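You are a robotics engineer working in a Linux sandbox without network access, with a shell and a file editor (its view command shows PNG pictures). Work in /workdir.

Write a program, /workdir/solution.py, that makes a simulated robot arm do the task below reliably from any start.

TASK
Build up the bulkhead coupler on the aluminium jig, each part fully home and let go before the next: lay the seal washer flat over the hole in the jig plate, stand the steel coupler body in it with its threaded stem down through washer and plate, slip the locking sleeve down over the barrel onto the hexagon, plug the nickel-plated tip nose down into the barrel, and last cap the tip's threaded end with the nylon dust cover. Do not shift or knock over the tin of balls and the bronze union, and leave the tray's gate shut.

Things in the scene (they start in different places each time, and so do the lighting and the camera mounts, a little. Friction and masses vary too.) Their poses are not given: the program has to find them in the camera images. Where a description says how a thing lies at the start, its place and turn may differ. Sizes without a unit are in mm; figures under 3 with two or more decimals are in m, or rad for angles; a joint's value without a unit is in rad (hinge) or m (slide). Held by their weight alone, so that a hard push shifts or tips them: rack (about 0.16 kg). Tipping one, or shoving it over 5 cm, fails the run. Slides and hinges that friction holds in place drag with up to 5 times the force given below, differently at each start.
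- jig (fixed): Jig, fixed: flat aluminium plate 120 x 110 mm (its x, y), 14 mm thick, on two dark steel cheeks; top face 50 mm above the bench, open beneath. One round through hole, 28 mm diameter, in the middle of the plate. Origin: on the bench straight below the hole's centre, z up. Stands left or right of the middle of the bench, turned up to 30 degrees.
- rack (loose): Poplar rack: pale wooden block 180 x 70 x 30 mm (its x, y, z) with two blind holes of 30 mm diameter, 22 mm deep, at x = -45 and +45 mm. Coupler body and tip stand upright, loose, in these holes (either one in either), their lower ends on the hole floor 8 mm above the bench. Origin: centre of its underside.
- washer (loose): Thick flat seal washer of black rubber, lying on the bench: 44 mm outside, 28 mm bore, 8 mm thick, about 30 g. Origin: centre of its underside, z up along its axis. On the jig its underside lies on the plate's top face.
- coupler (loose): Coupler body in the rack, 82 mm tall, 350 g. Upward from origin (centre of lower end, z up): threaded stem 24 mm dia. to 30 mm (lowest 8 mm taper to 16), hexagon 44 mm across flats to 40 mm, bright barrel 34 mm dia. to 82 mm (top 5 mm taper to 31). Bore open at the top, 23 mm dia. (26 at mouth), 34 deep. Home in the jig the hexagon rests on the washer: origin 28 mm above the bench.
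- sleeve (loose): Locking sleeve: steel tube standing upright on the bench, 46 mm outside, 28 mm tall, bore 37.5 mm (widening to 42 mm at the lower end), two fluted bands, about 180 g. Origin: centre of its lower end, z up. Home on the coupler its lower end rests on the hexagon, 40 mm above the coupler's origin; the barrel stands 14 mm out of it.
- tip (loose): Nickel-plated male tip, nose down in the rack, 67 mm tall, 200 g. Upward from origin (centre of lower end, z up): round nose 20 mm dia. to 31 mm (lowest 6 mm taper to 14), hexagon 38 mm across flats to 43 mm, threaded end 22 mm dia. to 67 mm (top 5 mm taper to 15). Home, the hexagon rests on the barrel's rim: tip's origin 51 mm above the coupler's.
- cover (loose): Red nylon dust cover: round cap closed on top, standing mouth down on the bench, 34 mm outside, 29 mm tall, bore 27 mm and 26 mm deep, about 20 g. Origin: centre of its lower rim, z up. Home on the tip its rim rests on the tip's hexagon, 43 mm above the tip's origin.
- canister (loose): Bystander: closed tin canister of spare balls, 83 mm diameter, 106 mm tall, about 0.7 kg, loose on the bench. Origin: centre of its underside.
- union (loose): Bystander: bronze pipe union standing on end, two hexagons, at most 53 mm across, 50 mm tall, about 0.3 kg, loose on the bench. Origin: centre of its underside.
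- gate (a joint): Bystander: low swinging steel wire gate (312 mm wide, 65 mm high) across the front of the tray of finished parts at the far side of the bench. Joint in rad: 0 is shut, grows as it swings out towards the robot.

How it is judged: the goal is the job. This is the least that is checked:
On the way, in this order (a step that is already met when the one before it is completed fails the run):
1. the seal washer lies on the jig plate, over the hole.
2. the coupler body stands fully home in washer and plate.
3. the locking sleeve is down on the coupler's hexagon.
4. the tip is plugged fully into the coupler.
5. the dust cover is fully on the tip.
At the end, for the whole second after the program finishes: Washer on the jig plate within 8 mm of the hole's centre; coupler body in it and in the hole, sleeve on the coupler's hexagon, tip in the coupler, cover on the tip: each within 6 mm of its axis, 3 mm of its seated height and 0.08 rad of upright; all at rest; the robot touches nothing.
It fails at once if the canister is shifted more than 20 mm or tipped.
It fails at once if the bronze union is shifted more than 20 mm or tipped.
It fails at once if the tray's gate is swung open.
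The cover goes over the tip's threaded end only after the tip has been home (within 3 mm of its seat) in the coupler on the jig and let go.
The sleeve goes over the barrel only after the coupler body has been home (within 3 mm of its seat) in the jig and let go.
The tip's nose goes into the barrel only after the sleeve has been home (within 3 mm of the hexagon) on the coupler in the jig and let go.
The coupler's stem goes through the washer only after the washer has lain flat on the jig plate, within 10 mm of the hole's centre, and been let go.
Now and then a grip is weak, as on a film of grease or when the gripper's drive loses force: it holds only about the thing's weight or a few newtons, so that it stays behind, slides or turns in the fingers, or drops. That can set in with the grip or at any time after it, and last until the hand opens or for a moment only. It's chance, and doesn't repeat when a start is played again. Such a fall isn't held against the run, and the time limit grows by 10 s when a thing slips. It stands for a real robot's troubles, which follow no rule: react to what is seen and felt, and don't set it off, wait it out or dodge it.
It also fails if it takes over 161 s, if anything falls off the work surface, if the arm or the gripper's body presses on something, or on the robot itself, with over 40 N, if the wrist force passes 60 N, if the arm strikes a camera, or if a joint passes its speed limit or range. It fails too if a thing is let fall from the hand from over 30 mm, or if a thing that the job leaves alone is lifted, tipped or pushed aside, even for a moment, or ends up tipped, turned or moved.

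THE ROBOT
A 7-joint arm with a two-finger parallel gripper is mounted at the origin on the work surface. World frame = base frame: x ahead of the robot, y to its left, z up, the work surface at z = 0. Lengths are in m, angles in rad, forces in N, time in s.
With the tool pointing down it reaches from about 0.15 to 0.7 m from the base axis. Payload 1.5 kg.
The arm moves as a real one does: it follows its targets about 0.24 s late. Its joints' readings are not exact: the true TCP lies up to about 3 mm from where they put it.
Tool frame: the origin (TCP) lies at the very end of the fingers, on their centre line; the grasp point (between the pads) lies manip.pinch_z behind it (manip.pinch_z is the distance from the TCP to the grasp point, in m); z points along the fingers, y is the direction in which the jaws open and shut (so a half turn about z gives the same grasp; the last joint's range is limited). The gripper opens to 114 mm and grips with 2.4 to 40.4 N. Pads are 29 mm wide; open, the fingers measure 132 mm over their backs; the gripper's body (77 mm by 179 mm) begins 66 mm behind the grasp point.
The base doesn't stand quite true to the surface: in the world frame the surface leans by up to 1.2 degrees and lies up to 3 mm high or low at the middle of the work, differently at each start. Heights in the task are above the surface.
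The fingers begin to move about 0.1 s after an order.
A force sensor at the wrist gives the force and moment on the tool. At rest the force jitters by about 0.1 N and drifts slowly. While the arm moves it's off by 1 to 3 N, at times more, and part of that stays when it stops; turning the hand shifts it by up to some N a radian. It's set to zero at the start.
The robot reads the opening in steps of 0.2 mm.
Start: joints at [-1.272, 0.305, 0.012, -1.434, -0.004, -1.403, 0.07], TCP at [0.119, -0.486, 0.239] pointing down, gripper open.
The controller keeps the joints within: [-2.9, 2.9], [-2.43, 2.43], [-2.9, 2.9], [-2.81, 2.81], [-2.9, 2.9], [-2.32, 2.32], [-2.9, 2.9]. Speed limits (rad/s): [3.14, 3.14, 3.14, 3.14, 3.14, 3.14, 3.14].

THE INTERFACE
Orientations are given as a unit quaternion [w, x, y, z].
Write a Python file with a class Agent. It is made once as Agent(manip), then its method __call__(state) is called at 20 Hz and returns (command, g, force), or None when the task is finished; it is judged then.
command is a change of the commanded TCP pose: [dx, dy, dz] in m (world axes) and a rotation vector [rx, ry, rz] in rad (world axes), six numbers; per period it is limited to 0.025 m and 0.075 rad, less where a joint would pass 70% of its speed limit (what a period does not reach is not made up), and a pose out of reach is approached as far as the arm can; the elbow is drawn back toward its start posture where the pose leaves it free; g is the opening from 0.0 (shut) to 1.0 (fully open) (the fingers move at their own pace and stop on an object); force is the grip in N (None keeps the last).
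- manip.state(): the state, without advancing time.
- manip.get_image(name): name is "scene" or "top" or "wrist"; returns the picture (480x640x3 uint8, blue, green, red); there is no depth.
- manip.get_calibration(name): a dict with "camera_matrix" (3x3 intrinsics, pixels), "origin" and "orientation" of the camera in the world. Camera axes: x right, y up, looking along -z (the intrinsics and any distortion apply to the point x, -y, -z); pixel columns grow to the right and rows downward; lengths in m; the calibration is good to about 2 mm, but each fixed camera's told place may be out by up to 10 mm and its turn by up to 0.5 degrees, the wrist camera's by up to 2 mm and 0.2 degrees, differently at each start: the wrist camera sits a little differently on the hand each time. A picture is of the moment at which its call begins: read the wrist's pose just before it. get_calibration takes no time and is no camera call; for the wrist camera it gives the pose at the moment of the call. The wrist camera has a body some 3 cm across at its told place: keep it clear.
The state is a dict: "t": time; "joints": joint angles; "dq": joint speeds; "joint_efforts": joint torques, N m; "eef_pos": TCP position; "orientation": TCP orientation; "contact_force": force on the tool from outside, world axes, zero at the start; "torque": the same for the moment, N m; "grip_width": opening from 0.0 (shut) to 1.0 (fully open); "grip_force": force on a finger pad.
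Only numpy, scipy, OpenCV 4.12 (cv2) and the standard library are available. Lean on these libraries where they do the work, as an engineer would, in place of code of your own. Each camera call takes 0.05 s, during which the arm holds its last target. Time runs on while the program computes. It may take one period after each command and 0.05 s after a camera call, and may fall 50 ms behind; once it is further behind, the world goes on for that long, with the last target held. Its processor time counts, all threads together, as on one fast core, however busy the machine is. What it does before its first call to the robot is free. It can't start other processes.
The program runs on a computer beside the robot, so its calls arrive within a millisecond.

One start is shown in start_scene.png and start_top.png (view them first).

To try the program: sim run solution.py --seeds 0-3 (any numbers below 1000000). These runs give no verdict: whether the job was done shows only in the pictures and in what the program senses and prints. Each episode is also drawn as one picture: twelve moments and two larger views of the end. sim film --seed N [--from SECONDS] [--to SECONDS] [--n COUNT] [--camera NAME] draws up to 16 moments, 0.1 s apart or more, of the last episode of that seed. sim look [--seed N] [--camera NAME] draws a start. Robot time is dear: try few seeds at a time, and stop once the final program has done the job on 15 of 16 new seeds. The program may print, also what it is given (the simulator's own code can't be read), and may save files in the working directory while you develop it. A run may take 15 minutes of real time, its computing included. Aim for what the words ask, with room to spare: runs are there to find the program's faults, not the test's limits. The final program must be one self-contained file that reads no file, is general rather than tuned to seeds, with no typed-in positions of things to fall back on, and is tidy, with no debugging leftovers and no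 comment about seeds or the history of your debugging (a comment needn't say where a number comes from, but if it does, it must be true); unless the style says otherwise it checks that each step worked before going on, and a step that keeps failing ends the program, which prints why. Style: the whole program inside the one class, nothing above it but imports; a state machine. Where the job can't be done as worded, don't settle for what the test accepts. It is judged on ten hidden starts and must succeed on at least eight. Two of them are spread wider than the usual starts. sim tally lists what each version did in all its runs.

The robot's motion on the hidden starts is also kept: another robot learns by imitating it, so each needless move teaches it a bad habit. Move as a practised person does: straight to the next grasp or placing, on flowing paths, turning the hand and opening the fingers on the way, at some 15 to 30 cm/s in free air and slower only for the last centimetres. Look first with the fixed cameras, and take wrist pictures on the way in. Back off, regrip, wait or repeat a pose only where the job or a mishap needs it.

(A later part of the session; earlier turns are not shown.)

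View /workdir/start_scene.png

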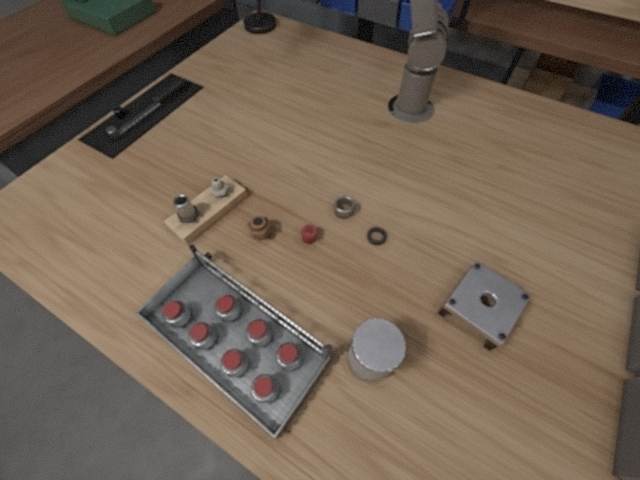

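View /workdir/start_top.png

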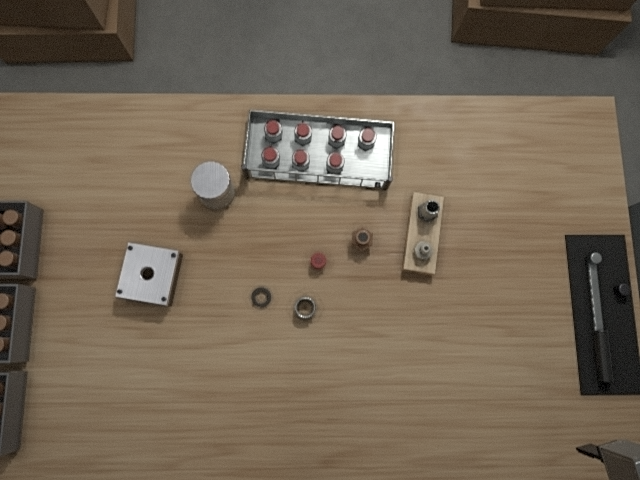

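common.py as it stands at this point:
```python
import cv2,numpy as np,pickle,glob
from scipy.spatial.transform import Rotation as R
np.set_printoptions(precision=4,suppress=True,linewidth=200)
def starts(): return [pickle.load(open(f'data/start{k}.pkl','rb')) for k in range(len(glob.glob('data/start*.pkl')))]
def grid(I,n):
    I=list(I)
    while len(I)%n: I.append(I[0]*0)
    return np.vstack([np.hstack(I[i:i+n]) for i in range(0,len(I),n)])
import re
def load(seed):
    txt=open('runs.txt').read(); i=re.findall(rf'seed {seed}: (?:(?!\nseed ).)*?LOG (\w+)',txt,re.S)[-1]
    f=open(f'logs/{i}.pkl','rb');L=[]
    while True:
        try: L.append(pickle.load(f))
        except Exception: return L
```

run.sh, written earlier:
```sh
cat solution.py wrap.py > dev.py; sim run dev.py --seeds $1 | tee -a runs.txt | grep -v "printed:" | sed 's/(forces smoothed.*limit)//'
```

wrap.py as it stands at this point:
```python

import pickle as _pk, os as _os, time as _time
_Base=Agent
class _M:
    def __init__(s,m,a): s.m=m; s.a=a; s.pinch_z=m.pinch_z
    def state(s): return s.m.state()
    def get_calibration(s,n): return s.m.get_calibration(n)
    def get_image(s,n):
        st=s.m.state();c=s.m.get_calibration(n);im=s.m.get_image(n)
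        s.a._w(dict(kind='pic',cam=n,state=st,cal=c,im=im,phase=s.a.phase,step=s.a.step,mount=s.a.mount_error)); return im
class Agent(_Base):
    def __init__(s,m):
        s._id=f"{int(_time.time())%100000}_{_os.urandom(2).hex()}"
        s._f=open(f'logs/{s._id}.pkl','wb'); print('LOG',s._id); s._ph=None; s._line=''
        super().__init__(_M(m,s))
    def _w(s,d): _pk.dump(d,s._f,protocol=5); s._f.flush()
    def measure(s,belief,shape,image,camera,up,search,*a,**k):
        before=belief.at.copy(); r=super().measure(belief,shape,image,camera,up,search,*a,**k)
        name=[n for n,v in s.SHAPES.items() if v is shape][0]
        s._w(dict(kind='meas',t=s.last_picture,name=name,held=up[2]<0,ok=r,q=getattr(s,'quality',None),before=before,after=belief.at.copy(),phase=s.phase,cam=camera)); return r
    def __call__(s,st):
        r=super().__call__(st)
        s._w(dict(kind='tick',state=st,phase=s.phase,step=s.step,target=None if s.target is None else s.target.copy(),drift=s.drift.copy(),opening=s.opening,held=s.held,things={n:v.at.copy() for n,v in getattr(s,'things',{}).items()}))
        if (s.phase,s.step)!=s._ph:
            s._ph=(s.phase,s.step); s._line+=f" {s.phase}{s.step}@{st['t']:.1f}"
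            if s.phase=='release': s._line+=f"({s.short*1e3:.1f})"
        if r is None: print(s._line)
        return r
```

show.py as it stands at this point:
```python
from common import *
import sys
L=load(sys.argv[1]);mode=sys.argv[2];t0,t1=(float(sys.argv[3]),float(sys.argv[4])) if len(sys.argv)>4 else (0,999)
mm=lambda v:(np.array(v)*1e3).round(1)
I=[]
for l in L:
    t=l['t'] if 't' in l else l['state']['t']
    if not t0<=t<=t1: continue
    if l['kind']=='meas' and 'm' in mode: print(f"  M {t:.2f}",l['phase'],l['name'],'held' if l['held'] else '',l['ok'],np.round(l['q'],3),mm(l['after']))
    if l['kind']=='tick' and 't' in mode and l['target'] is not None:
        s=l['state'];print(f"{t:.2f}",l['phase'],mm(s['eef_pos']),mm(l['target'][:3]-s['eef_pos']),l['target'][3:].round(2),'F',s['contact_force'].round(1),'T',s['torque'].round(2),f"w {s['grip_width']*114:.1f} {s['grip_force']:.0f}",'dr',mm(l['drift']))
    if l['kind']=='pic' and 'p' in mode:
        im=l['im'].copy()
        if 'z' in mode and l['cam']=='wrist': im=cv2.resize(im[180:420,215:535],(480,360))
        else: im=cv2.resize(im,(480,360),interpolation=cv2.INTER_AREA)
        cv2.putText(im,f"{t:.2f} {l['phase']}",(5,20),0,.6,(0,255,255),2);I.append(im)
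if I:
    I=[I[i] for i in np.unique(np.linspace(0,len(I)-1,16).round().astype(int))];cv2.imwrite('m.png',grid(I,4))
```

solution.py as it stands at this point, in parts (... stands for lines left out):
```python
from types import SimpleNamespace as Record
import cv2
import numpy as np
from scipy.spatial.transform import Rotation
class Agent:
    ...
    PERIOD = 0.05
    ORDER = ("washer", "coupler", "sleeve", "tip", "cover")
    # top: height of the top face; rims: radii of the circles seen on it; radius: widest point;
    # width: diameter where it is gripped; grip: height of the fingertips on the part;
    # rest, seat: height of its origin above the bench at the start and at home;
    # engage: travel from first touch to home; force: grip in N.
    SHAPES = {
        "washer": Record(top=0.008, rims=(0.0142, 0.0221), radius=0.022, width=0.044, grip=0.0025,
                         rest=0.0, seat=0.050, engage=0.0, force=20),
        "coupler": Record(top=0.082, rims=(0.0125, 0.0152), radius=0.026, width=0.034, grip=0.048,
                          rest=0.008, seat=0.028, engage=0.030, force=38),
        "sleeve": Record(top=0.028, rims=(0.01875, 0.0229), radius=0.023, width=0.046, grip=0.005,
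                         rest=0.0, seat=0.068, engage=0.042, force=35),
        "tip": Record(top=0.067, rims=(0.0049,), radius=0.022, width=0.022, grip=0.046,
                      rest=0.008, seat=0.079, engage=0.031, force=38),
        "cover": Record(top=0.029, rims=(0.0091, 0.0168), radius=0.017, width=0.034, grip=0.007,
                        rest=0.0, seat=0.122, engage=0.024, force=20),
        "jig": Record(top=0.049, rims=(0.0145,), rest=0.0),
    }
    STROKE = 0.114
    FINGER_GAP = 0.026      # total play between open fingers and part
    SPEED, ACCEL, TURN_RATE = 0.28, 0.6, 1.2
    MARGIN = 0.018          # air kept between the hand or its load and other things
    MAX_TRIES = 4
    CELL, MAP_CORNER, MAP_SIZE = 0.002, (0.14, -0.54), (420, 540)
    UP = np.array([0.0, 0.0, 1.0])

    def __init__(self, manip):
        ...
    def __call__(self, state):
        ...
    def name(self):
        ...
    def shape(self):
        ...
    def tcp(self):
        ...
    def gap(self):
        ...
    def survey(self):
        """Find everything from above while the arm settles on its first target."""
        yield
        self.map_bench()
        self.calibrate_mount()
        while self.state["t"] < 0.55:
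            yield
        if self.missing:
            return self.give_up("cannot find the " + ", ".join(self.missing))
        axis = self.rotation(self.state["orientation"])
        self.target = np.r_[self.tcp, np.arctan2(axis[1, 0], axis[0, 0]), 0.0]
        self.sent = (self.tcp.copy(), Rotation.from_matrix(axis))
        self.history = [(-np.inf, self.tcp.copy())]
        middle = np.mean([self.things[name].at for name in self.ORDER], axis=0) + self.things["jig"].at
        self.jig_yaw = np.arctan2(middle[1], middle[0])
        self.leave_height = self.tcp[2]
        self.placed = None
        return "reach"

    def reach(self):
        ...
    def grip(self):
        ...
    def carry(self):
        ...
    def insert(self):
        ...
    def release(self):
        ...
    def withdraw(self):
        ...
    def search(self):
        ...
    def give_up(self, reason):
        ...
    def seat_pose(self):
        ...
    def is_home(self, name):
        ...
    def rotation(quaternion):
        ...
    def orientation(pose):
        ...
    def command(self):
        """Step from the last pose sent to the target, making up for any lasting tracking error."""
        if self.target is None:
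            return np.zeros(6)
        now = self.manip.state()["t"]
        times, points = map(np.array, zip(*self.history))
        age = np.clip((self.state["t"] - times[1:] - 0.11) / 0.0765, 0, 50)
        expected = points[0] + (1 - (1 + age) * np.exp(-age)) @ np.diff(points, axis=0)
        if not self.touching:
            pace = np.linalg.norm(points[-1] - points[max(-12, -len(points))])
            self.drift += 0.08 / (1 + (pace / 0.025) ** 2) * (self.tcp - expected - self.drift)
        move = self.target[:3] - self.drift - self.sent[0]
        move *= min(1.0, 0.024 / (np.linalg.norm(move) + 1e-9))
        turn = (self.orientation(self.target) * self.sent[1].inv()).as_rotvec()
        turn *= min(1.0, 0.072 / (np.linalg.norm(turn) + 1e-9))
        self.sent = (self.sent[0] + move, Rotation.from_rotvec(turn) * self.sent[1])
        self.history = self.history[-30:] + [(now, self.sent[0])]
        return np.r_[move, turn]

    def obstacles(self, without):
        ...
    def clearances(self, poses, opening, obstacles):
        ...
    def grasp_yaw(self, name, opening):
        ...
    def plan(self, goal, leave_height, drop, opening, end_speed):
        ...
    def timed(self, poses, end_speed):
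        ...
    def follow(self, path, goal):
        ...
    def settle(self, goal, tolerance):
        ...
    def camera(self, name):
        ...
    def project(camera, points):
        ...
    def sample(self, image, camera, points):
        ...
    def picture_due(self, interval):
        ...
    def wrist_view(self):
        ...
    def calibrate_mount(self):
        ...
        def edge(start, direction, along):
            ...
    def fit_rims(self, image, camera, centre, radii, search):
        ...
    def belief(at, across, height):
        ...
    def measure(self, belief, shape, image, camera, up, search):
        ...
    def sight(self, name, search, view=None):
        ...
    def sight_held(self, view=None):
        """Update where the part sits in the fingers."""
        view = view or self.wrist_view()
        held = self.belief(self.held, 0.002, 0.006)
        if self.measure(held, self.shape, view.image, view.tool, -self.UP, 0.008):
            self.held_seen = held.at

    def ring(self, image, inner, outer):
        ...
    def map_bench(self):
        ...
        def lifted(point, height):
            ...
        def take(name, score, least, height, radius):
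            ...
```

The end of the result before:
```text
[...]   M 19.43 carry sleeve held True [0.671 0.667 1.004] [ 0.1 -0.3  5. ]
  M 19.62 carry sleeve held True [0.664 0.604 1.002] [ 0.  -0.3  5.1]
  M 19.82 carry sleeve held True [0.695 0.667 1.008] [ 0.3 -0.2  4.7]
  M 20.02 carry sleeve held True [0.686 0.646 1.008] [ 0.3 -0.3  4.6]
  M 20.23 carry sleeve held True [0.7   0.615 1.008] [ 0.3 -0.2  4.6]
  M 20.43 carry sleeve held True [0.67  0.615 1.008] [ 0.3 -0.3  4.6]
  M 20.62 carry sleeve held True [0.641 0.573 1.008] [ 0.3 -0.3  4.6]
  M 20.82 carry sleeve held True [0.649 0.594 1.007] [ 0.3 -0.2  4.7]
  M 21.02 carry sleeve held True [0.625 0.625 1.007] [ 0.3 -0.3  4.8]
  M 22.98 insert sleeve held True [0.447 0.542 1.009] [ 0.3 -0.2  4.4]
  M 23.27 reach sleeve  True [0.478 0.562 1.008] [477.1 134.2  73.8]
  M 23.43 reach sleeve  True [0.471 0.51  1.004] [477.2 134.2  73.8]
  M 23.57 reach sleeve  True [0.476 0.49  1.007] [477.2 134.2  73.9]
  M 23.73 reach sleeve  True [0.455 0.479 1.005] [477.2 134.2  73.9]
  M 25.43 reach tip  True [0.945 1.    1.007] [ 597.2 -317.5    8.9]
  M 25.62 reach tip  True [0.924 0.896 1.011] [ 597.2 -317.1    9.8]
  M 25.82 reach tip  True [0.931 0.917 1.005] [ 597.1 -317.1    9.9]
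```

```bash
cd /workdir; python3 show.py 0 t 0 1.2;python3 show.py 0 t 3.4 8.2; python3 show.py 0 t 13.8 16.3
python3 - <<'E'
s=open('wrap.py').read()
s=s.replace("        s.a._w(dict(kind='pic',cam=n,state=st,cal=c,im=im,","        fn=f\"logs/{s.a._id}_{st['t']:.2f}.jpg\"; cv2.imwrite(fn,im,[cv2.IMWRITE_JPEG_QUALITY,97])\n        s.a._w(dict(kind='pic',cam=n,state=st,cal=c,fn=fn,")
open('wrap.py','w').write(s)
s=open('show.py').read().replace("l['im'].copy()","cv2.imread(l['fn'])");open('show.py','w').write(s)
E
```

```text
0.57 reach [ 122.8 -483.7  236.5] [ 1.1  1.6 -0.6] [-1.32  0.  ] F [-0.  -0.  -0.2] T [ 0.01  0.   -0.01] w 114.0 0 dr [0. 0. 0.]
0.62 reach [ 122.7 -483.7  236.5] [ 2.9  4.  -1.4] [-1.31  0.  ] F [-0.1 -0.1 -0.2] T [0.01 0.   0.  ] w 114.0 0 dr [-0.  0.  0.]
0.68 reach [ 122.7 -483.7  236.5] [ 5.4  7.8 -2.6] [-1.3  0. ] F [-0.2 -0.1 -0.1] T [-0.02 -0.    0.01] w 114.0 0 dr [-0.  0.  0.]
0.72 reach [ 122.4 -483.8  237. ] [ 9.1 12.9 -4.7] [-1.29  0.  ] F [-0.4 -0.5 -0.1] T [0.   0.02 0.01] w 111.5 0 dr [-0. -0.  0.]
0.78 reach [ 122.3 -483.8  237.3] [13.5 19.  -7.1] [-1.27  0.  ] F [-0.3 -0.3  0.4] T [-0.03 -0.02 -0.01] w 107.0 0 dr [-0.1 -0.1  0.1]
0.82 reach [ 122.  -482.6  237.1] [18.9 25.1 -9.2] [-1.25  0.  ] F [-0.4 -0.3  0.2] T [-0.01 -0.02 -0.  ] w 101.8 0 dr [-0.2 -0.1  0.1]
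0.88 reach [ 121.6 -480.8  236.4] [ 25.1  31.8 -11.4] [-1.22  0.  ] F [-0.3 -0.6 -0.3] T [-0.03  0.01  0.01] w 96.3 0 dr [-0.3 -0.1  0.2]
0.93 reach [ 122.5 -477.5  235.5] [ 31.   38.3 -13.6] [-1.2  0. ] F [-0.5 -0.7 -0.8] T [-0.02  0.02 -0.01] w 90.7 0 dr [-0.4 -0.2  0.2]
0.97 reach [ 125.2 -473.2  234.1] [ 35.8  44.9 -15.7] [-1.17  0.  ] F [-1.8 -0.9 -0.4] T [-0.03  0.04 -0.  ] w 85.0 0 dr [-0.5 -0.2  0.2]
1.02 reach [ 129.7 -467.7  232.3] [ 39.1  50.4 -17.5] [-1.13  0.  ] F [1.1 0.5 0.1] T [-0.01  0.03  0.01] w 79.5 0 dr [-0.5 -0.2  0.2]
1.07 reach [ 135.6 -461.   230.1] [ 40.9  54.9 -18.9] [-1.1  0. ] F [-0.7  1.   0.4] T [-0.02  0.03 -0.01] w 74.0 0 dr [-0.5 -0.2  0.2]
1.12 reach [ 142.6 -453.1  227.5] [ 41.6  58.1 -19.9] [-1.07  0.  ] F [ 0.2  0.6 -0.1] T [-0.02 -0.06  0.  ] w 71.3 0 dr [-0.5 -0.2  0.2]
1.18 reach [ 149.  -444.3  224.8] [ 42.9  60.5 -20.7] [-1.04  0.  ] F [-0.1 -0.9  0.2] T [ 0.   -0.    0.02] w 70.5 0 dr [-0.5 -0.2  0.2]
3.48 reach [431.4 -24.2  37.2] [  2.5   0.8 -23.3] [-0.01  0.  ] F [-2.  -0.5 -0.8] T [0.01 0.05 0.01] w 70.0 0 dr [-0.6 -0.3  0.5]
3.52 reach [431.2 -24.7  32.8] [  2.7   1.3 -20.7] [-0.01  0.  ] F [-1.5 -0.7 -0.9] T [-0.    0.06  0.02] w 70.0 0 dr [-0.7 -0.3  0.6]
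3.58 reach [431.1 -25.4  29. ] [  2.7   2.  -18.5] [-0.01  0.  ] F [-1.7 -1.2 -0.2] T [-0.01  0.05  0.01] w 70.0 0 dr [-0.7 -0.3  0.6]
3.67 reach [430.7 -26.8  22.1] [  3.2   3.4 -14.2] [-0.01  0.  ] F [-2.7 -1.3 -0.3] T [-0.    0.07  0.02] w 70.0 0 dr [-0.7 -0.4  0.6]
3.73 reach [430.7 -26.9  19.5] [  3.2   3.4 -12.7] [-0.01  0.  ] F [-2.6 -1.1 -0.2] T [-0.03  0.05  0.02] w 70.0 0 dr [-0.8 -0.4  0.6]
3.77 reach [430.9 -26.5  17.3] [  3.1   3.  -10.4] [-0.01  0.  ] F [-1.8 -1.3  0.2] T [-0.02  0.04  0.01] w 70.0 0 dr [-0.8 -0.5  0.7]
3.83 reach [431.1 -26.   15.2] [ 2.9  2.5 -8.3] [-0.01  0.  ] F [-1.3 -1.2  0.1] T [-0.02  0.04  0.02] w 70.0 0 dr [-0.9 -0.6  0.7]
3.88 reach [431.2 -25.3  13.3] [ 2.7  1.8 -6.4] [-0.01  0.  ] F [-1.7 -0.6  0.1] T [0.02 0.05 0.02] w 70.0 0 dr [-1.  -0.6  0.8]
3.92 reach [431.4 -24.5  11.8] [ 2.6  1.  -4.9] [-0.01  0.  ] F [-2.2 -0.7 -0.4] T [0.   0.05 0.02] w 70.0 0 dr [-1.1 -0.6  0.9]
3.98 reach [431.4 -23.8  10.6] [ 2.5  0.3 -3.8] [-0.01  0.  ] F [-2.1 -1.  -0.2] T [-0.    0.05  0.02] w 70.0 0 dr [-1.2 -0.7  0.9]
4.03 reach [431.3 -23.1   9.6] [ 2.6 -0.4 -2.8] [-0.01  0.  ] F [-2.3 -0.1  0.1] T [0.02 0.05 0.03] w 70.0 0 dr [-1.3 -0.6  1. ]
4.08 reach [430.9 -23.1   8.9] [ 3.  -0.3 -2.1] [-0.01  0.  ] F [-1.7 -0.8  0.3] T [0.02 0.05 0.04] w 70.0 0 dr [-1.5 -0.6  1.1]
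4.12 reach [430.3 -23.7   8.3] [ 3.6  0.2 -1.4] [-0.01  0.  ] F [-1.9 -1.5 -0.2] T [-0.03  0.04  0.01] w 70.0 0 dr [-1.7 -0.6  1.1]
4.17 reach [429.7 -23.9   7.7] [ 4.2  0.5 -0.9] [-0.01  0.  ] F [-1.9 -1.2  0. ] T [0.   0.04 0.02] w 70.0 0 dr [-2.  -0.6  1.2]
4.22 reach [429.3 -24.2   7.3] [ 4.7  0.7 -0.5] [-0.01  0.  ] F [-1.9 -1.1 -0.1] T [-0.    0.06  0.02] w 70.0 0 dr [-2.3 -0.7  1.2]
4.28 reach [429.4 -24.4   7.2] [ 4.6  0.9 -0.4] [-0.01  0.  ] F [-1.8 -1.   0.1] T [-0.    0.05  0.02] w 70.0 0 dr [-2.6 -0.8  1.2]
4.33 reach [430.  -24.5   7.2] [ 3.9  1.  -0.4] [-0.01  0.  ] F [-2.2 -0.9 -0.2] T [-0.01  0.04 -0.  ] w 70.0 0 dr [-2.8 -0.8  1.2]
4.38 reach [430.9 -24.5   7.3] [ 3.1  1.  -0.5] [-0.01  0.  ] F [-2.4 -0.5 -0.3] T [-0.03  0.05  0.02] w 70.0 0 dr [-2.9 -0.9  1.2]
4.42 grip [431.6 -24.5   7.4] [ 2.3  1.  -0.6] [-0.01  0.  ] F [-2.2 -0.9 -0.3] T [-0.02  0.04  0.02] w 70.0 0 dr [-3.  -0.9  1.3]
4.47 grip [432.  -24.5   7.5] [ 1.9  1.  -0.6] [-0.01  0.  ] F [-1.8 -0.6 -0.4] T [-0.01  0.05  0.01] w 70.0 0 dr [-3.1 -1.   1.3]
4.53 grip [432.5 -24.5   7.5] [ 1.5  1.  -0.7] [-0.01  0.  ] F [-1.9 -0.7 -0.2] T [-0.    0.05  0.01] w 70.0 0 dr [-3.2 -1.1  1.3]
4.58 grip [432.8 -24.5   7.5] [ 1.2  1.  -0.7] [-0.01  0.  ] F [-2.  -0.9 -0.2] T [0.   0.03 0.01] w 67.5 0 dr [-3.2 -1.1  1.4]
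4.62 grip [433.  -24.4   7.5] [ 0.9  0.9 -0.7] [-0.01  0.  ] F [-1.9 -1.1 -0.1] T [-0.01  0.05  0.02] w 63.0 0 dr [-3.2 -1.2  1.4]
4.67 grip [433.2 -24.4   7.5] [ 0.7  0.9 -0.7] [-0.01  0.  ] F [-2.1 -1.1 -0.2] T [-0.01  0.06  0.01] w 57.8 0 dr [-3.3 -1.2  1.5]
4.72 grip [433.3 -24.3   7.5] [ 0.6  0.8 -0.7] [-0.01  0.  ] F [-2.  -0.9 -0.1] T [-0.01  0.07  0.01] w 52.3 0 dr [-3.3 -1.3  1.5]
4.78 grip [433.4 -24.3   7.5] [ 0.5  0.8 -0.6] [-0.01  0.  ] F [-2.2 -1.1 -0.1] T [-0.02  0.05  0.01] w 46.7 0 dr [-3.3 -1.3  1.5]
4.83 grip [433.5 -24.2   7.5] [ 0.4  0.7 -0.6] [-0.01  0.  ] F [-2.2 -0.9 -0.1] T [-0.02  0.07  0.02] w 42.2 20 dr [-3.3 -1.4  1.6]
4.88 carry [433.5 -24.3   7.4] [0.4 0.8 1.5] [-0.01  0.  ] F [-2.2 -1.   0.2] T [-0.01  0.06  0.03] w 42.0 20 dr [-3.3 -1.4  1.6]
4.97 carry [433.5 -24.2   7.4] [0.4 0.7 9.2] [-0.01  0.  ] F [-2.2 -1.1  0.3] T [-0.02  0.07 -0.  ] w 42.0 20 dr [-3.4 -1.4  1.6]
5.03 carry [433.5 -24.2   7.4] [ 0.4  0.7 15.4] [-0.01  0.  ] F [-2.1 -1.1 -0.5] T [-0.01  0.05  0.02] w 42.0 20 dr [-3.4 -1.5  1.7]
5.08 carry [433.5 -24.    7.7] [ 0.5  0.7 22.9] [-0.01  0.  ] F [-2.  -1.2 -0.9] T [-0.02  0.05  0.02] w 42.0 20 dr [-3.4 -1.5  1.7]
5.17 carry [432.4 -23.8  10.5] [ 2.7  4.6 38.4] [-0.01  0.  ] F [-2.5 -2.2 -1.1] T [0.01 0.06 0.01] w 42.0 20 dr [-3.5 -1.5  1.7]
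5.22 carry [432.3 -23.9  13.4] [ 4.2  9.7 43.9] [-0.01  0.  ] F [-1.3 -1.8 -0.8] T [-0.    0.05  0.01] w 42.0 20 dr [-3.5 -1.5  1.7]
5.28 carry [432.6 -23.8  17.7] [ 6.  17.1 47.8] [-0.01  0.  ] F [-1.9 -1.9 -1.8] T [-0.02  0.03  0.02] w 42.0 20 dr [-3.5 -1.5  1.6]
5.38 carry [433.6 -22.7  32.1] [10.8 37.3 48.4] [-0.01  0.  ] F [-2.3 -0.8 -0. ] T [-0.03  0.06  0.02] w 42.0 20 dr [-3.5 -1.5  1.7]
5.42 carry [434.8 -21.3  39.3] [12.8 47.9 47.7] [-0.01  0.  ] F [-2.4 -0.8 -0.9] T [-0.05  0.04  0.02] w 42.0 20 dr [-3.5 -1.5  1.6]
5.47 carry [435.9 -19.3  46.2] [15.2 58.2 46.5] [-0.01  0.  ] F [-2.1 -1.3 -0.6] T [-0.03  0.04  0.01] w 42.0 20 dr [-3.5 -1.6  1.6]
5.58 carry [437.8  -8.2  62. ] [20.2 72.4 40.5] [-0.01  0.  ] F [-3.6 -0.7  0.9] T [0.03 0.12 0.03] w 42.0 20 dr [-3.5 -1.6  1.6]
5.62 carry [441.4   1.4  69. ] [20.1 75.7 37.4] [-0.01  0.  ] F [-2.8 -0.8  0. ] T [-0.02  0.05  0.01] w 42.0 20 dr [-3.5 -1.6  1.6]
5.67 carry [445.2  11.7  75.4] [19.6 77.3 33.9] [-0.01  0.  ] F [-1.2 -0.9  0.4] T [-0.02  0.05  0.01] w 42.0 20 dr [-3.5 -1.6  1.6]
5.78 carry [452.3  33.9  87.8] [17.8 77.2 27.6] [-0.01  0.  ] F [-1.7 -2.6  0.2] T [-0.03  0.05  0.02] w 42.0 20 dr [-3.5 -1.6  1.6]
5.83 carry [455.8  46.4  93.3] [16.4 73.  21.9] [-0.01  0.  ] F [-0.9 -1.8  0. ] T [ 0.04  0.01 -0.  ] w 42.0 20 dr [-3.5 -1.6  1.6]
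5.88 carry [458.3  58.6  98.8] [15.5 67.1 14.2] [-0.01  0.  ] F [-1.5 -2.2  0.7] T [-0.01  0.04  0.02] w 42.0 20 dr [-3.5 -1.6  1.6]
5.97 carry [464.   83.5 107.9] [11.5 48.9 -4. ] [-0.01  0.  ] F [-1.4 -1.4  0.9] T [0.03 0.08 0.01] w 42.0 20 dr [-3.5 -1.6  1.6]
6.03 carry [468.3  94.5 110.8] [  7.5  39.  -12.9] [-0.01  0.  ] F [-0.6  0.6  0.9] T [ 0.09 -0.06  0.01] w 42.0 20 dr [-3.5 -1.6  1.6]
6.08 carry [470.1 103.1 112.4] [  5.8  30.8 -19.9] [-0.01  0.  ] F [-2.2  0.4  1. ] T [0.02 0.06 0.01] w 42.0 20 dr [-3.5 -1.6  1.6]
6.17 carry [472.9 117.3 109.4] [  3.1  16.6 -25.6] [-0.01  0.  ] F [-2.6 -0.7  1.2] T [0.06 0.06 0.02] w 42.0 20 dr [-3.5 -1.6  1.6]
6.22 carry [473.5 122.  106.4] [  2.4  11.9 -26.2] [-0.01  0.  ] F [-2.7 -1.8  0.1] T [0.01 0.06 0.02] w 42.0 20 dr [-3.5 -1.6  1.6]
6.28 carry [474.3 126.  102.9] [  1.6   7.9 -26. ] [-0.01  0.  ] F [-2.9 -0.9 -0. ] T [0.01 0.03 0.02] w 42.0 20 dr [-3.5 -1.6  1.6]
6.38 carry [477.1 131.7  95.1] [ -1.2   2.1 -23.5] [-0.01  0.  ] F [-0.9 -0.6 -0.7] T [ 0.04 -0.02  0.01] w 42.0 20 dr [-3.5 -1.6  1.6]
6.42 carry [477.6 132.6  91.4] [ -1.6   1.3 -22. ] [-0.01  0.  ] F [-2.7 -0.9 -0.9] T [0.01 0.05 0.02] w 42.0 20 dr [-3.5 -1.6  1.7]
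6.47 carry [477.5 132.9  87.5] [ -1.5   0.9 -20.1] [-0.01  0.  ] F [-2.5 -0.8 -0.1] T [-0.01  0.05  0.  ] w 42.0 20 dr [-3.5 -1.7  1.7]
6.58 carry [477.  133.3  79.8] [ -1.1   0.6 -15.2] [-0.01  0.  ] F [-2.7 -1.2 -0.7] T [0.   0.05 0.01] w 42.0 20 dr [-3.5 -1.7  1.7]
6.62 insert [476.8 133.2  76.8] [ -0.8   0.7 -13.6] [-0.01  0.  ] F [-2.4 -0.9 -0.4] T [0.   0.06 0.01] w 42.0 20 dr [-3.5 -1.7  1.7]
6.67 insert [476.7 133.2  74.2] [ -0.8   0.7 -12.1] [-0.01  0.  ] F [-1.8 -0.9 -0.1] T [-0.    0.05  0.02] w 42.0 20 dr [-3.5 -1.7  1.7]
6.72 insert [476.7 133.2  71.7] [ -0.7   0.7 -10.6] [-0.01  0.  ] F [-1.5 -0.9 -0.1] T [0.01 0.05 0.02] w 42.0 20 dr [-3.5 -1.7  1.7]
6.78 insert [476.5 133.2  69.5] [-0.6  0.8 -9.1] [-0.01  0.  ] F [-2.3 -1.1 -0.7] T [-0.01  0.07  0.01] w 42.0 20 dr [-3.5 -1.7  1.7]
6.83 insert [476.4 133.3  67.5] [-0.4  0.7 -7.7] [-0.01  0.  ] F [-1.6 -1.1 -0.5] T [ 0.    0.05 -0.  ] w 42.0 20 dr [-3.5 -1.7  1.7]
6.88 insert [476.2 133.4  65.7] [-0.3  0.5 -6.5] [-0.01  0.  ] F [-1.8 -0.9  0.1] T [-0.    0.06  0.01] w 42.0 20 dr [-3.5 -1.7  1.7]
6.92 insert [476.2 133.5  64.3] [-0.2  0.5 -5.7] [-0.01  0.  ] F [-2.5 -0.6  0.1] T [-0.01  0.05  0.01] w 42.0 20 dr [-3.5 -1.7  1.7]
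6.97 insert [476.1 133.5  63.1] [-0.1  0.4 -5.1] [-0.01  0.  ] F [-2.  -0.9 -0.1] T [-0.01  0.05  0.02] w 42.0 20 dr [-3.5 -1.7  1.7]
7.03 insert [476.1 133.6  62.1] [-0.1  0.3 -4.7] [-0.01  0.  ] F [-2.  -1.1 -0.5] T [-0.02  0.06  0.02] w 42.0 20 dr [-3.5 -1.7  1.7]
7.08 insert [476.1 133.6  61.2] [-0.1  0.3 -4.4] [-0.01  0.  ] F [-2.1 -0.9 -0.2] T [-0.01  0.06  0.01] w 42.0 20 dr [-3.5 -1.7  1.7]
7.12 insert [476.  133.6  60.4] [-0.1  0.3 -4.2] [-0.01  0.  ] F [-2.3 -0.7  0. ] T [-0.    0.05  0.01] w 42.0 20 dr [-3.5 -1.7  1.7]
7.17 insert [476.  133.7  59.7] [-0.1  0.2 -4.1] [-0.01  0.  ] F [-2.2 -0.6 -0.1] T [0.   0.05 0.01] w 42.0 20 dr [-3.5 -1.7  1.7]
7.22 insert [476.1 133.7  59.3] [-0.1  0.2  0. ] [-0.01  0.  ] F [-2.1 -0.5  3.3] T [0.05 0.08 0.02] w 42.0 20 dr [-3.5 -1.7  1.7]
7.28 release [476.  133.6  59.3] [-0.1  0.3  0. ] [-0.01  0.  ] F [-2.2 -0.4  6.3] T [0.1  0.12 0.01] w 42.2 20 dr [-3.5 -1.7  1.7]
7.38 release [476.  133.7  59.2] [-0.1  0.3  0.1] [-0.01  0.  ] F [-1.9 -0.4  7.2] T [0.08 0.1  0.01] w 42.2 20 dr [-3.5 -1.7  1.7]
7.42 release [476.  133.6  59.2] [-0.1  0.3  0.1] [-0.01  0.  ] F [-2.2 -0.4  7.1] T [ 0.08  0.07 -0.  ] w 42.2 20 dr [-3.5 -1.7  1.7]
7.47 release [475.6 133.7  58.5] [0.3 0.2 0.8] [-0.01  0.  ] F [-2.  -0.3 -0.7] T [0.   0.04 0.01] w 44.5 0 dr [-3.5 -1.7  1.7]
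7.53 release [474.7 133.3  58.3] [1.3 0.6 1. ] [-0.01  0.  ] F [-1.9 -0.5  0.4] T [0.01 0.06 0.02] w 49.0 0 dr [-3.5 -1.7  1.7]
7.58 reach [474.4 133.1  58.2] [1.6 0.8 3.2] [-0.01  0.  ] F [-1.7 -0.6 -0.2] T [-0.    0.04  0.01] w 54.3 0 dr [-3.6 -1.7  1.6]
7.67 reach [474.2 133.1  58.1] [ 1.8  0.8 11. ] [-0.01  0.  ] F [-2.  -0.7 -0.1] T [0.   0.06 0.01] w 64.8 0 dr [-3.7 -1.8  1.6]
7.72 reach [474.4 133.1  58.4] [ 1.6  0.8 17. ] [-0.01  0.  ] F [-2.  -0.5 -0.4] T [-0.    0.04  0.01] w 67.0 0 dr [-3.8 -1.8  1.5]
7.83 reach [474.6 133.3  59.9] [ 1.4  0.1 28.1] [-0.01  0.  ] F [-1.7 -0.5 -0.3] T [-0.01  0.03  0.01] w 68.0 0 dr [-3.9 -1.8  1.5]
7.88 reach [474.6 133.3  61.2] [ 1.6 -2.6 30.9] [-0.01  0.  ] F [-1.5 -0.2 -0.3] T [0.01 0.03 0.01] w 68.2 0 dr [-3.9 -1.9  1.4]
7.97 reach [474.7 133.2  68.7] [  2.4 -14.7  28.4] [-0.01  0.  ] F [-2.8 -1.1 -0.5] T [-0.01  0.07  0.02] w 68.2 0 dr [-3.9 -1.9  1.4]
8.03 reach [475.6 133.3  74. ] [  2.1 -23.4  24.9] [-0.01  0.  ] F [-1.8 -0.5 -0.9] T [0.01 0.02 0.03] w 68.2 0 dr [-3.9 -1.9  1.4]
8.12 reach [476.2 131.4  83.9] [  3.3 -43.5  18. ] [-0.01  0.  ] F [-2.9 -0.2  0.6] T [0.04 0.06 0.01] w 68.2 0 dr [-3.9 -1.9  1.4]
8.18 reach [476.7 128.1  88.1] [  3.7 -53.5  15.3] [-0.02  0.  ] F [-2.7  0.1  0.3] T [0.02 0.05 0.02] w 68.2 0 dr [-3.9 -1.9  1.4]
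13.88 carry [477.3 113.9 151.7] [ -0.7  20.  -19.5] [-0.01  0.  ] F [-3.2  0.  -3.5] T [0.1  0.09 0.01] w 33.0 38 dr [-3.7 -1.7  1.7]
13.93 carry [477.2 121.1 150.6] [ -0.6  12.9 -21.6] [-0.01  0.  ] F [-2.5 -0.4 -2.9] T [0.17 0.04 0.03] w 33.0 38 dr [-3.7 -1.7  1.7]
13.97 carry [477.  125.4 148.9] [ -0.5   8.6 -22.6] [-0.01  0.  ] F [-3.5 -0.  -1.2] T [0.09 0.1  0.02] w 33.0 38 dr [-3.7 -1.7  1.7]
14.07 carry [477.8 130.8 143.3] [ -1.2   3.1 -21.6] [-0.01  0.  ] F [-1.7 -0.1 -2. ] T [0.03 0.06 0.01] w 33.0 38 dr [-3.7 -1.7  1.8]
14.12 carry [478.6 133.2 139.7] [ -2.1   0.8 -19.9] [-0.01  0.  ] F [-2.2  0.  -3.3] T [ 0.07  0.08 -0.01] w 33.0 38 dr [-3.7 -1.7  1.8]
14.18 carry [479.5 134.2 136.3] [ -2.9  -0.3 -18.2] [-0.01  0.  ] F [-1.4  0.3 -2.9] T [ 0.07 -0.05  0.  ] w 33.0 38 dr [-3.7 -1.7  1.8]
14.28 carry [477.7 133.5 129.2] [ -1.1   0.5 -11.5] [-0.01  0.  ] F [-2.  -1.4 -3.9] T [-0.01  0.08  0.01] w 33.0 38 dr [-3.6 -1.7  1.8]
14.32 insert [477.1 133.2 126.3] [ -0.5   0.8 -10.1] [-0.01  0.  ] F [-2.1 -0.7 -3.7] T [-0.01  0.06  0.02] w 33.0 38 dr [-3.6 -1.7  1.8]
14.38 insert [476.9 133.  124. ] [-0.3  1.  -9.4] [-0.01  0.  ] F [-1.9 -1.5 -3.3] T [-0.    0.07  0.02] w 33.0 38 dr [-3.6 -1.7  1.8]
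14.43 insert [477.  133.  122.2] [-0.4  1.  -9. ] [-0.01  0.  ] F [-2.2 -1.  -3.7] T [-0.02  0.04  0.03] w 33.0 38 dr [-3.6 -1.7  1.8]
14.47 insert [477.3 133.1 120.6] [-0.7  0.8 -8.9] [-0.01  0.  ] F [-1.9 -0.9 -3.2] T [-0.01  0.06  0.01] w 33.0 38 dr [-3.6 -1.7  1.8]
14.53 insert [477.6 133.5 119. ] [-1.   0.5 -8.8] [-0.01  0.  ] F [-1.8 -0.7 -3. ] T [0.01 0.06 0.  ] w 33.0 38 dr [-3.6 -1.7  1.8]
14.57 insert [477.9 133.7 117.5] [-1.3  0.2 -8.8] [-0.01  0.  ] F [-1.7 -1.  -3.2] T [0.03 0.01 0.01] w 33.0 38 dr [-3.6 -1.7  1.8]
14.62 insert [477.5 133.7 116. ] [-0.9  0.3 -8.8] [-0.01  0.  ] F [-2.2 -1.2 -3.4] T [-0.01  0.08  0.01] w 33.0 38 dr [-3.6 -1.7  1.8]
14.68 insert [477.2 133.6 114.4] [-0.6  0.3 -8.8] [-0.01  0.  ] F [-2.  -0.8 -3.6] T [-0.    0.07  0.01] w 33.0 38 dr [-3.6 -1.7  1.8]
14.72 insert [477.2 133.7 112.9] [-0.6  0.3 -8.7] [-0.01  0.  ] F [-2.1 -1.3 -3.3] T [-0.    0.05  0.02] w 33.0 38 dr [-3.6 -1.7  1.8]
14.78 insert [477.1 133.7 111.4] [-0.5  0.2 -8.7] [-0.01  0.  ] F [-1.7 -1.  -2.7] T [-0.    0.05  0.01] w 33.0 38 dr [-3.6 -1.7  1.8]
14.82 insert [477.  133.8 109.9] [-0.4  0.2 -8.8] [-0.01  0.  ] F [-2.5 -0.7 -3.2] T [0.   0.05 0.02] w 33.0 38 dr [-3.6 -1.7  1.8]
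14.88 insert [477.  133.8 108.4] [-0.4  0.2 -8.8] [-0.01  0.  ] F [-2.  -1.4 -3.8] T [0.   0.05 0.01] w 33.0 38 dr [-3.6 -1.7  1.8]
14.93 insert [476.9 133.8 106.9] [-0.3  0.2 -8.7] [-0.01  0.  ] F [-1.9 -1.4 -3.7] T [0.   0.04 0.01] w 33.0 38 dr [-3.6 -1.7  1.8]
14.97 insert [476.9 133.8 105.4] [ -0.3   0.2 -10. ] [-0.01  0.  ] F [-2.3 -0.6 -3.4] T [0.   0.05 0.02] w 33.0 38 dr [-3.6 -1.7  1.8]
15.03 insert [476.9 133.8 103.9] [ -0.3   0.2 -11.2] [-0.01  0.  ] F [-2.2 -1.1 -3.7] T [0.01 0.05 0.03] w 33.0 38 dr [-3.6 -1.7  1.8]
15.07 insert [476.8 133.8 102.4] [ -0.2   0.2 -12.1] [-0.01  0.  ] F [-2.3 -0.6 -2.9] T [0.   0.06 0.02] w 33.0 38 dr [-3.6 -1.7  1.8]
15.12 insert [476.9 133.9 100.6] [ -0.3   0.1 -12.3] [-0.01  0.  ] F [-2.4 -0.7 -3.1] T [-0.    0.05  0.02] w 33.0 38 dr [-3.6 -1.7  1.8]
15.18 insert [476.9 133.9  98.6] [ -0.3   0.1 -11.8] [-0.01  0.  ] F [-2.1 -0.5 -3.1] T [0.01 0.06 0.01] w 33.0 38 dr [-3.6 -1.7  1.8]
15.22 insert [476.8 133.8  96.5] [ -0.2   0.1 -10.9] [-0.01  0.  ] F [-1.8 -0.6 -3.3] T [-0.01  0.05  0.02] w 33.0 38 dr [-3.6 -1.7  1.8]
15.28 insert [476.7 133.8  94.3] [-0.2  0.1 -9.7] [-0.01  0.  ] F [-1.9 -0.9 -3.7] T [-0.01  0.05  0.01] w 33.0 38 dr [-3.6 -1.7  1.8]
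15.32 insert [476.7 133.8  92.3] [-0.1  0.1 -8.4] [-0.01  0.  ] F [-2.5 -0.8 -3.9] T [0.01 0.04 0.01] w 33.0 38 dr [-3.6 -1.7  1.8]
15.38 insert [476.7 133.8  90.4] [-0.1  0.2 -7.2] [-0.01  0.  ] F [-1.7 -1.3 -3.3] T [-0.01  0.06  0.01] w 33.0 38 dr [-3.6 -1.7  1.8]
15.43 insert [476.7 133.8  88.8] [-0.1  0.2 -6.2] [-0.01  0.  ] F [-1.6 -0.8 -3.3] T [0.   0.03 0.02] w 33.0 38 dr [-3.6 -1.7  1.8]
15.47 insert [476.7 133.8  87.4] [-0.1  0.2 -5.4] [-0.01  0.  ] F [-2.1 -0.9 -3.5] T [0.   0.06 0.01] w 33.0 38 dr [-3.6 -1.7  1.8]
15.53 insert [476.7 133.8  86.3] [-0.1  0.2 -4.9] [-0.01  0.  ] F [-2.3 -1.  -3.6] T [-0.    0.04  0.01] w 33.0 38 dr [-3.6 -1.7  1.8]
15.57 insert [476.7 133.8  85.3] [-0.1  0.2 -4.4] [-0.01  0.  ] F [-2.1 -1.4 -3.3] T [-0.    0.05  0.01] w 33.0 38 dr [-3.6 -1.7  1.8]
15.62 insert [476.7 133.8  84.4] [-0.1  0.2 -4.2] [-0.01  0.  ] F [-1.2 -0.8 -3.3] T [0.01 0.04 0.01] w 33.0 38 dr [-3.6 -1.7  1.8]
15.68 insert [476.8 133.8  83.6] [-0.2  0.2 -4. ] [-0.01  0.  ] F [-1.3 -0.9 -3.5] T [-0.    0.05  0.02] w 33.0 38 dr [-3.6 -1.7  1.8]
15.72 insert [476.7 133.8  83.1] [-0.1  0.2 -4.1] [-0.01  0.  ] F [-1.8 -0.7 -0.6] T [0.09 0.07 0.02] w 33.0 38 dr [-3.6 -1.7  1.8]
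15.78 insert [476.8 133.8  83. ] [-0.2  0.2  0. ] [-0.01  0.  ] F [-1.9 -0.5  1.5] T [0.13 0.12 0.01] w 33.0 38 dr [-3.6 -1.7  1.8]
15.82 release [476.8 133.7  83. ] [-0.2  0.2  0. ] [-0.01  0.  ] F [-2.1 -0.5  3.5] T [0.16 0.11 0.01] w 33.0 38 dr [-3.6 -1.7  1.8]
15.93 release [476.8 133.8  83. ] [-0.2  0.2  0. ] [-0.01  0.  ] F [-2.1 -0.5  4.2] T [0.18 0.11 0.02] w 33.0 38 dr [-3.6 -1.7  1.8]
15.97 release [476.7 133.7  83. ] [-0.2  0.2  0. ] [-0.01  0.  ] F [-2.1 -0.4  4. ] T [0.18 0.11 0.  ] w 33.0 38 dr [-3.6 -1.7  1.8]
16.02 release [476.7 133.5  82.6] [-0.1  0.5  0.4] [-0.01  0.  ] F [-1.7 -1.4 -0.4] T [-0.02  0.03  0.01] w 35.5 0 dr [-3.6 -1.7  1.8]
16.07 release [476.7 133.4  82.4] [-0.1  0.6  0.6] [-0.01  0.  ] F [-1.8 -1.   0.1] T [-0.03  0.04  0.01] w 40.0 0 dr [-3.6 -1.7  1.8]
16.12 reach [476.9 133.6  82.3] [-0.3  0.4  2.8] [-0.01  0.  ] F [-1.8 -0.8 -0.2] T [0.   0.06 0.02] w 45.2 0 dr [-3.6 -1.7  1.8]
16.23 reach [477.2 133.8  82.3] [-0.6  0.2 10.6] [-0.01  0.  ] F [-1.4 -0.9 -0. ] T [0.   0.03 0.02] w 55.8 0 dr [-3.6 -1.7  1.8]
16.27 reach [476.4 133.6  82.2] [ 0.2  0.4 16.8] [-0.01  0.  ] F [-2.  -1.2 -0.1] T [-0.01  0.07  0.02] w 57.8 0 dr [-3.6 -1.8  1.7]
```

```bash
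cd /workdir; python3 -c "
from common import *
P=np.array([d['state']['eef_pos'] for d in starts()]);print(P.mean(0),P.std(0))
print(np.array([(R.from_quat(d['state']['orientation'],scalar_first=True)).as_euler('xyz') for d in starts()])[:5])"
python3 - <<'E'
s=open('solution.py').read()
s=s.replace('''        """Find everything from above while the arm settles on its first target."""
        yield
        self.map_bench()
        self.calibrate_mount()
        while self.state["t"] < 0.55:
            yield
''','''        """Find everything from above."""
        self.map_bench()
        self.calibrate_mount()
        yield
''')
s=s.replace('''        self.sent = (self.tcp.copy(), Rotation.from_matrix(axis))
        self.history = [(-np.inf, self.tcp.copy())]
''','''        start = self.START if np.linalg.norm(self.tcp - self.START) < 0.01 else self.tcp
        self.sent = (start, Rotation.from_matrix(axis))
        self.history = [(-np.inf, start)]
''')
s=s.replace("    STROKE = 0.114\n","    START = np.array([0.119, -0.486, 0.239])    # the controller's first target\n    STROKE = 0.114\n")
s=s.replace("0.08 / (1 + (pace","0.04 / (1 + (pace")
s=s.replace("top=0.049, rims=(0.0145,)","top=0.050, rims=(0.0145,)").replace("(0.0125, 0.0152)","(0.01265, 0.0154)")
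s=s.replace("self.held_seen = held.at","self.held = held.at")
open('solution.py','w').write(s)
E
sh run.sh 1-4
```

```text
[ 0.1219 -0.4844  0.237 ] [0.0011 0.0011 0.0011]
[[-3.1362  0.0027 -1.3242]
 [-3.1379  0.0064 -1.3266]
 [-3.1358 -0.0002 -1.3239]
 [-3.1405 -0.0006 -1.3284]
 [-3.1378  0.0048 -1.3282]]
seed 1: ran (25.07 s, 0.27 s of it while the program computed)
  peaks : {'wrist_N': 5.41, 'joint_speed': 0.24}
    LOG 27147_175a
    stopped: lost the sleeve
     survey0@0.0 reach0@0.4 grip0@4.0 carry0@4.5 insert0@6.4 release0@7.0(0.3) reach1@7.3 grip1@11.3 carry1@11.8 insert1@15.3 release1@16.7(2.2) reach2@17.0 grip2@20.1 carry2@20.6 search2@21.1 finished2@23.8
seed 2: ran (44.62 s, 0.27 s of it while the program computed)
  peaks : {'wrist_N': 9.23, 'joint_speed': 0.26}
    LOG 27147_a046
    all five parts are home
     survey0@0.0 reach0@0.4 grip0@4.1 carry0@4.6 insert0@7.3 release0@8.1(-3.3) reach1@8.4 grip1@12.2 carry1@12.6 insert1@16.0 release1@17.4(0.5) reach2@17.7 grip2@20.8 carry2@21.3 insert2@23.7 release2@25.5(-1.5) reach3@25.8 grip3@29.5 carry3@29.9 insert3@33.1 release3@34.6(-0.3) reach4@34.9 grip4@37.7 carry4@38.1 insert4@40.3 release4@42.0(-4.2) withdraw4@42.3 finished4@43.3
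seed 3: ran (8.66 s, 0.26 s of it while the program computed)
  peaks : {'wrist_N': 1.6, 'joint_speed': 0.16}
    LOG 27147_26b8
    stopped: lost the washer
     survey0@0.0 reach0@0.4 grip0@3.9 carry0@4.4 search0@4.7 finished0@7.4
seed 4: ran (12.17 s, 0.27 s of it while the program computed)
  peaks : {'wrist_N': 1.75, 'joint_speed': 0.19}
    LOG 27147_7440
    stopped: lost the washer
     survey0@0.0 reach0@0.4 grip0@4.1 carry0@4.5 insert0@6.5 release0@7.4(-5.3) reach1@7.7 search0@8.2 finished0@10.9
seed 1 drawn, picture: /workdir/pics/film_30_1.png
seed 2 drawn, picture: /workdir/pics/film_30_2.png
seed 3 drawn, picture: /workdir/pics/film_30_3.png
seed 4 drawn, picture: /workdir/pics/film_30_4.png
4 run
```

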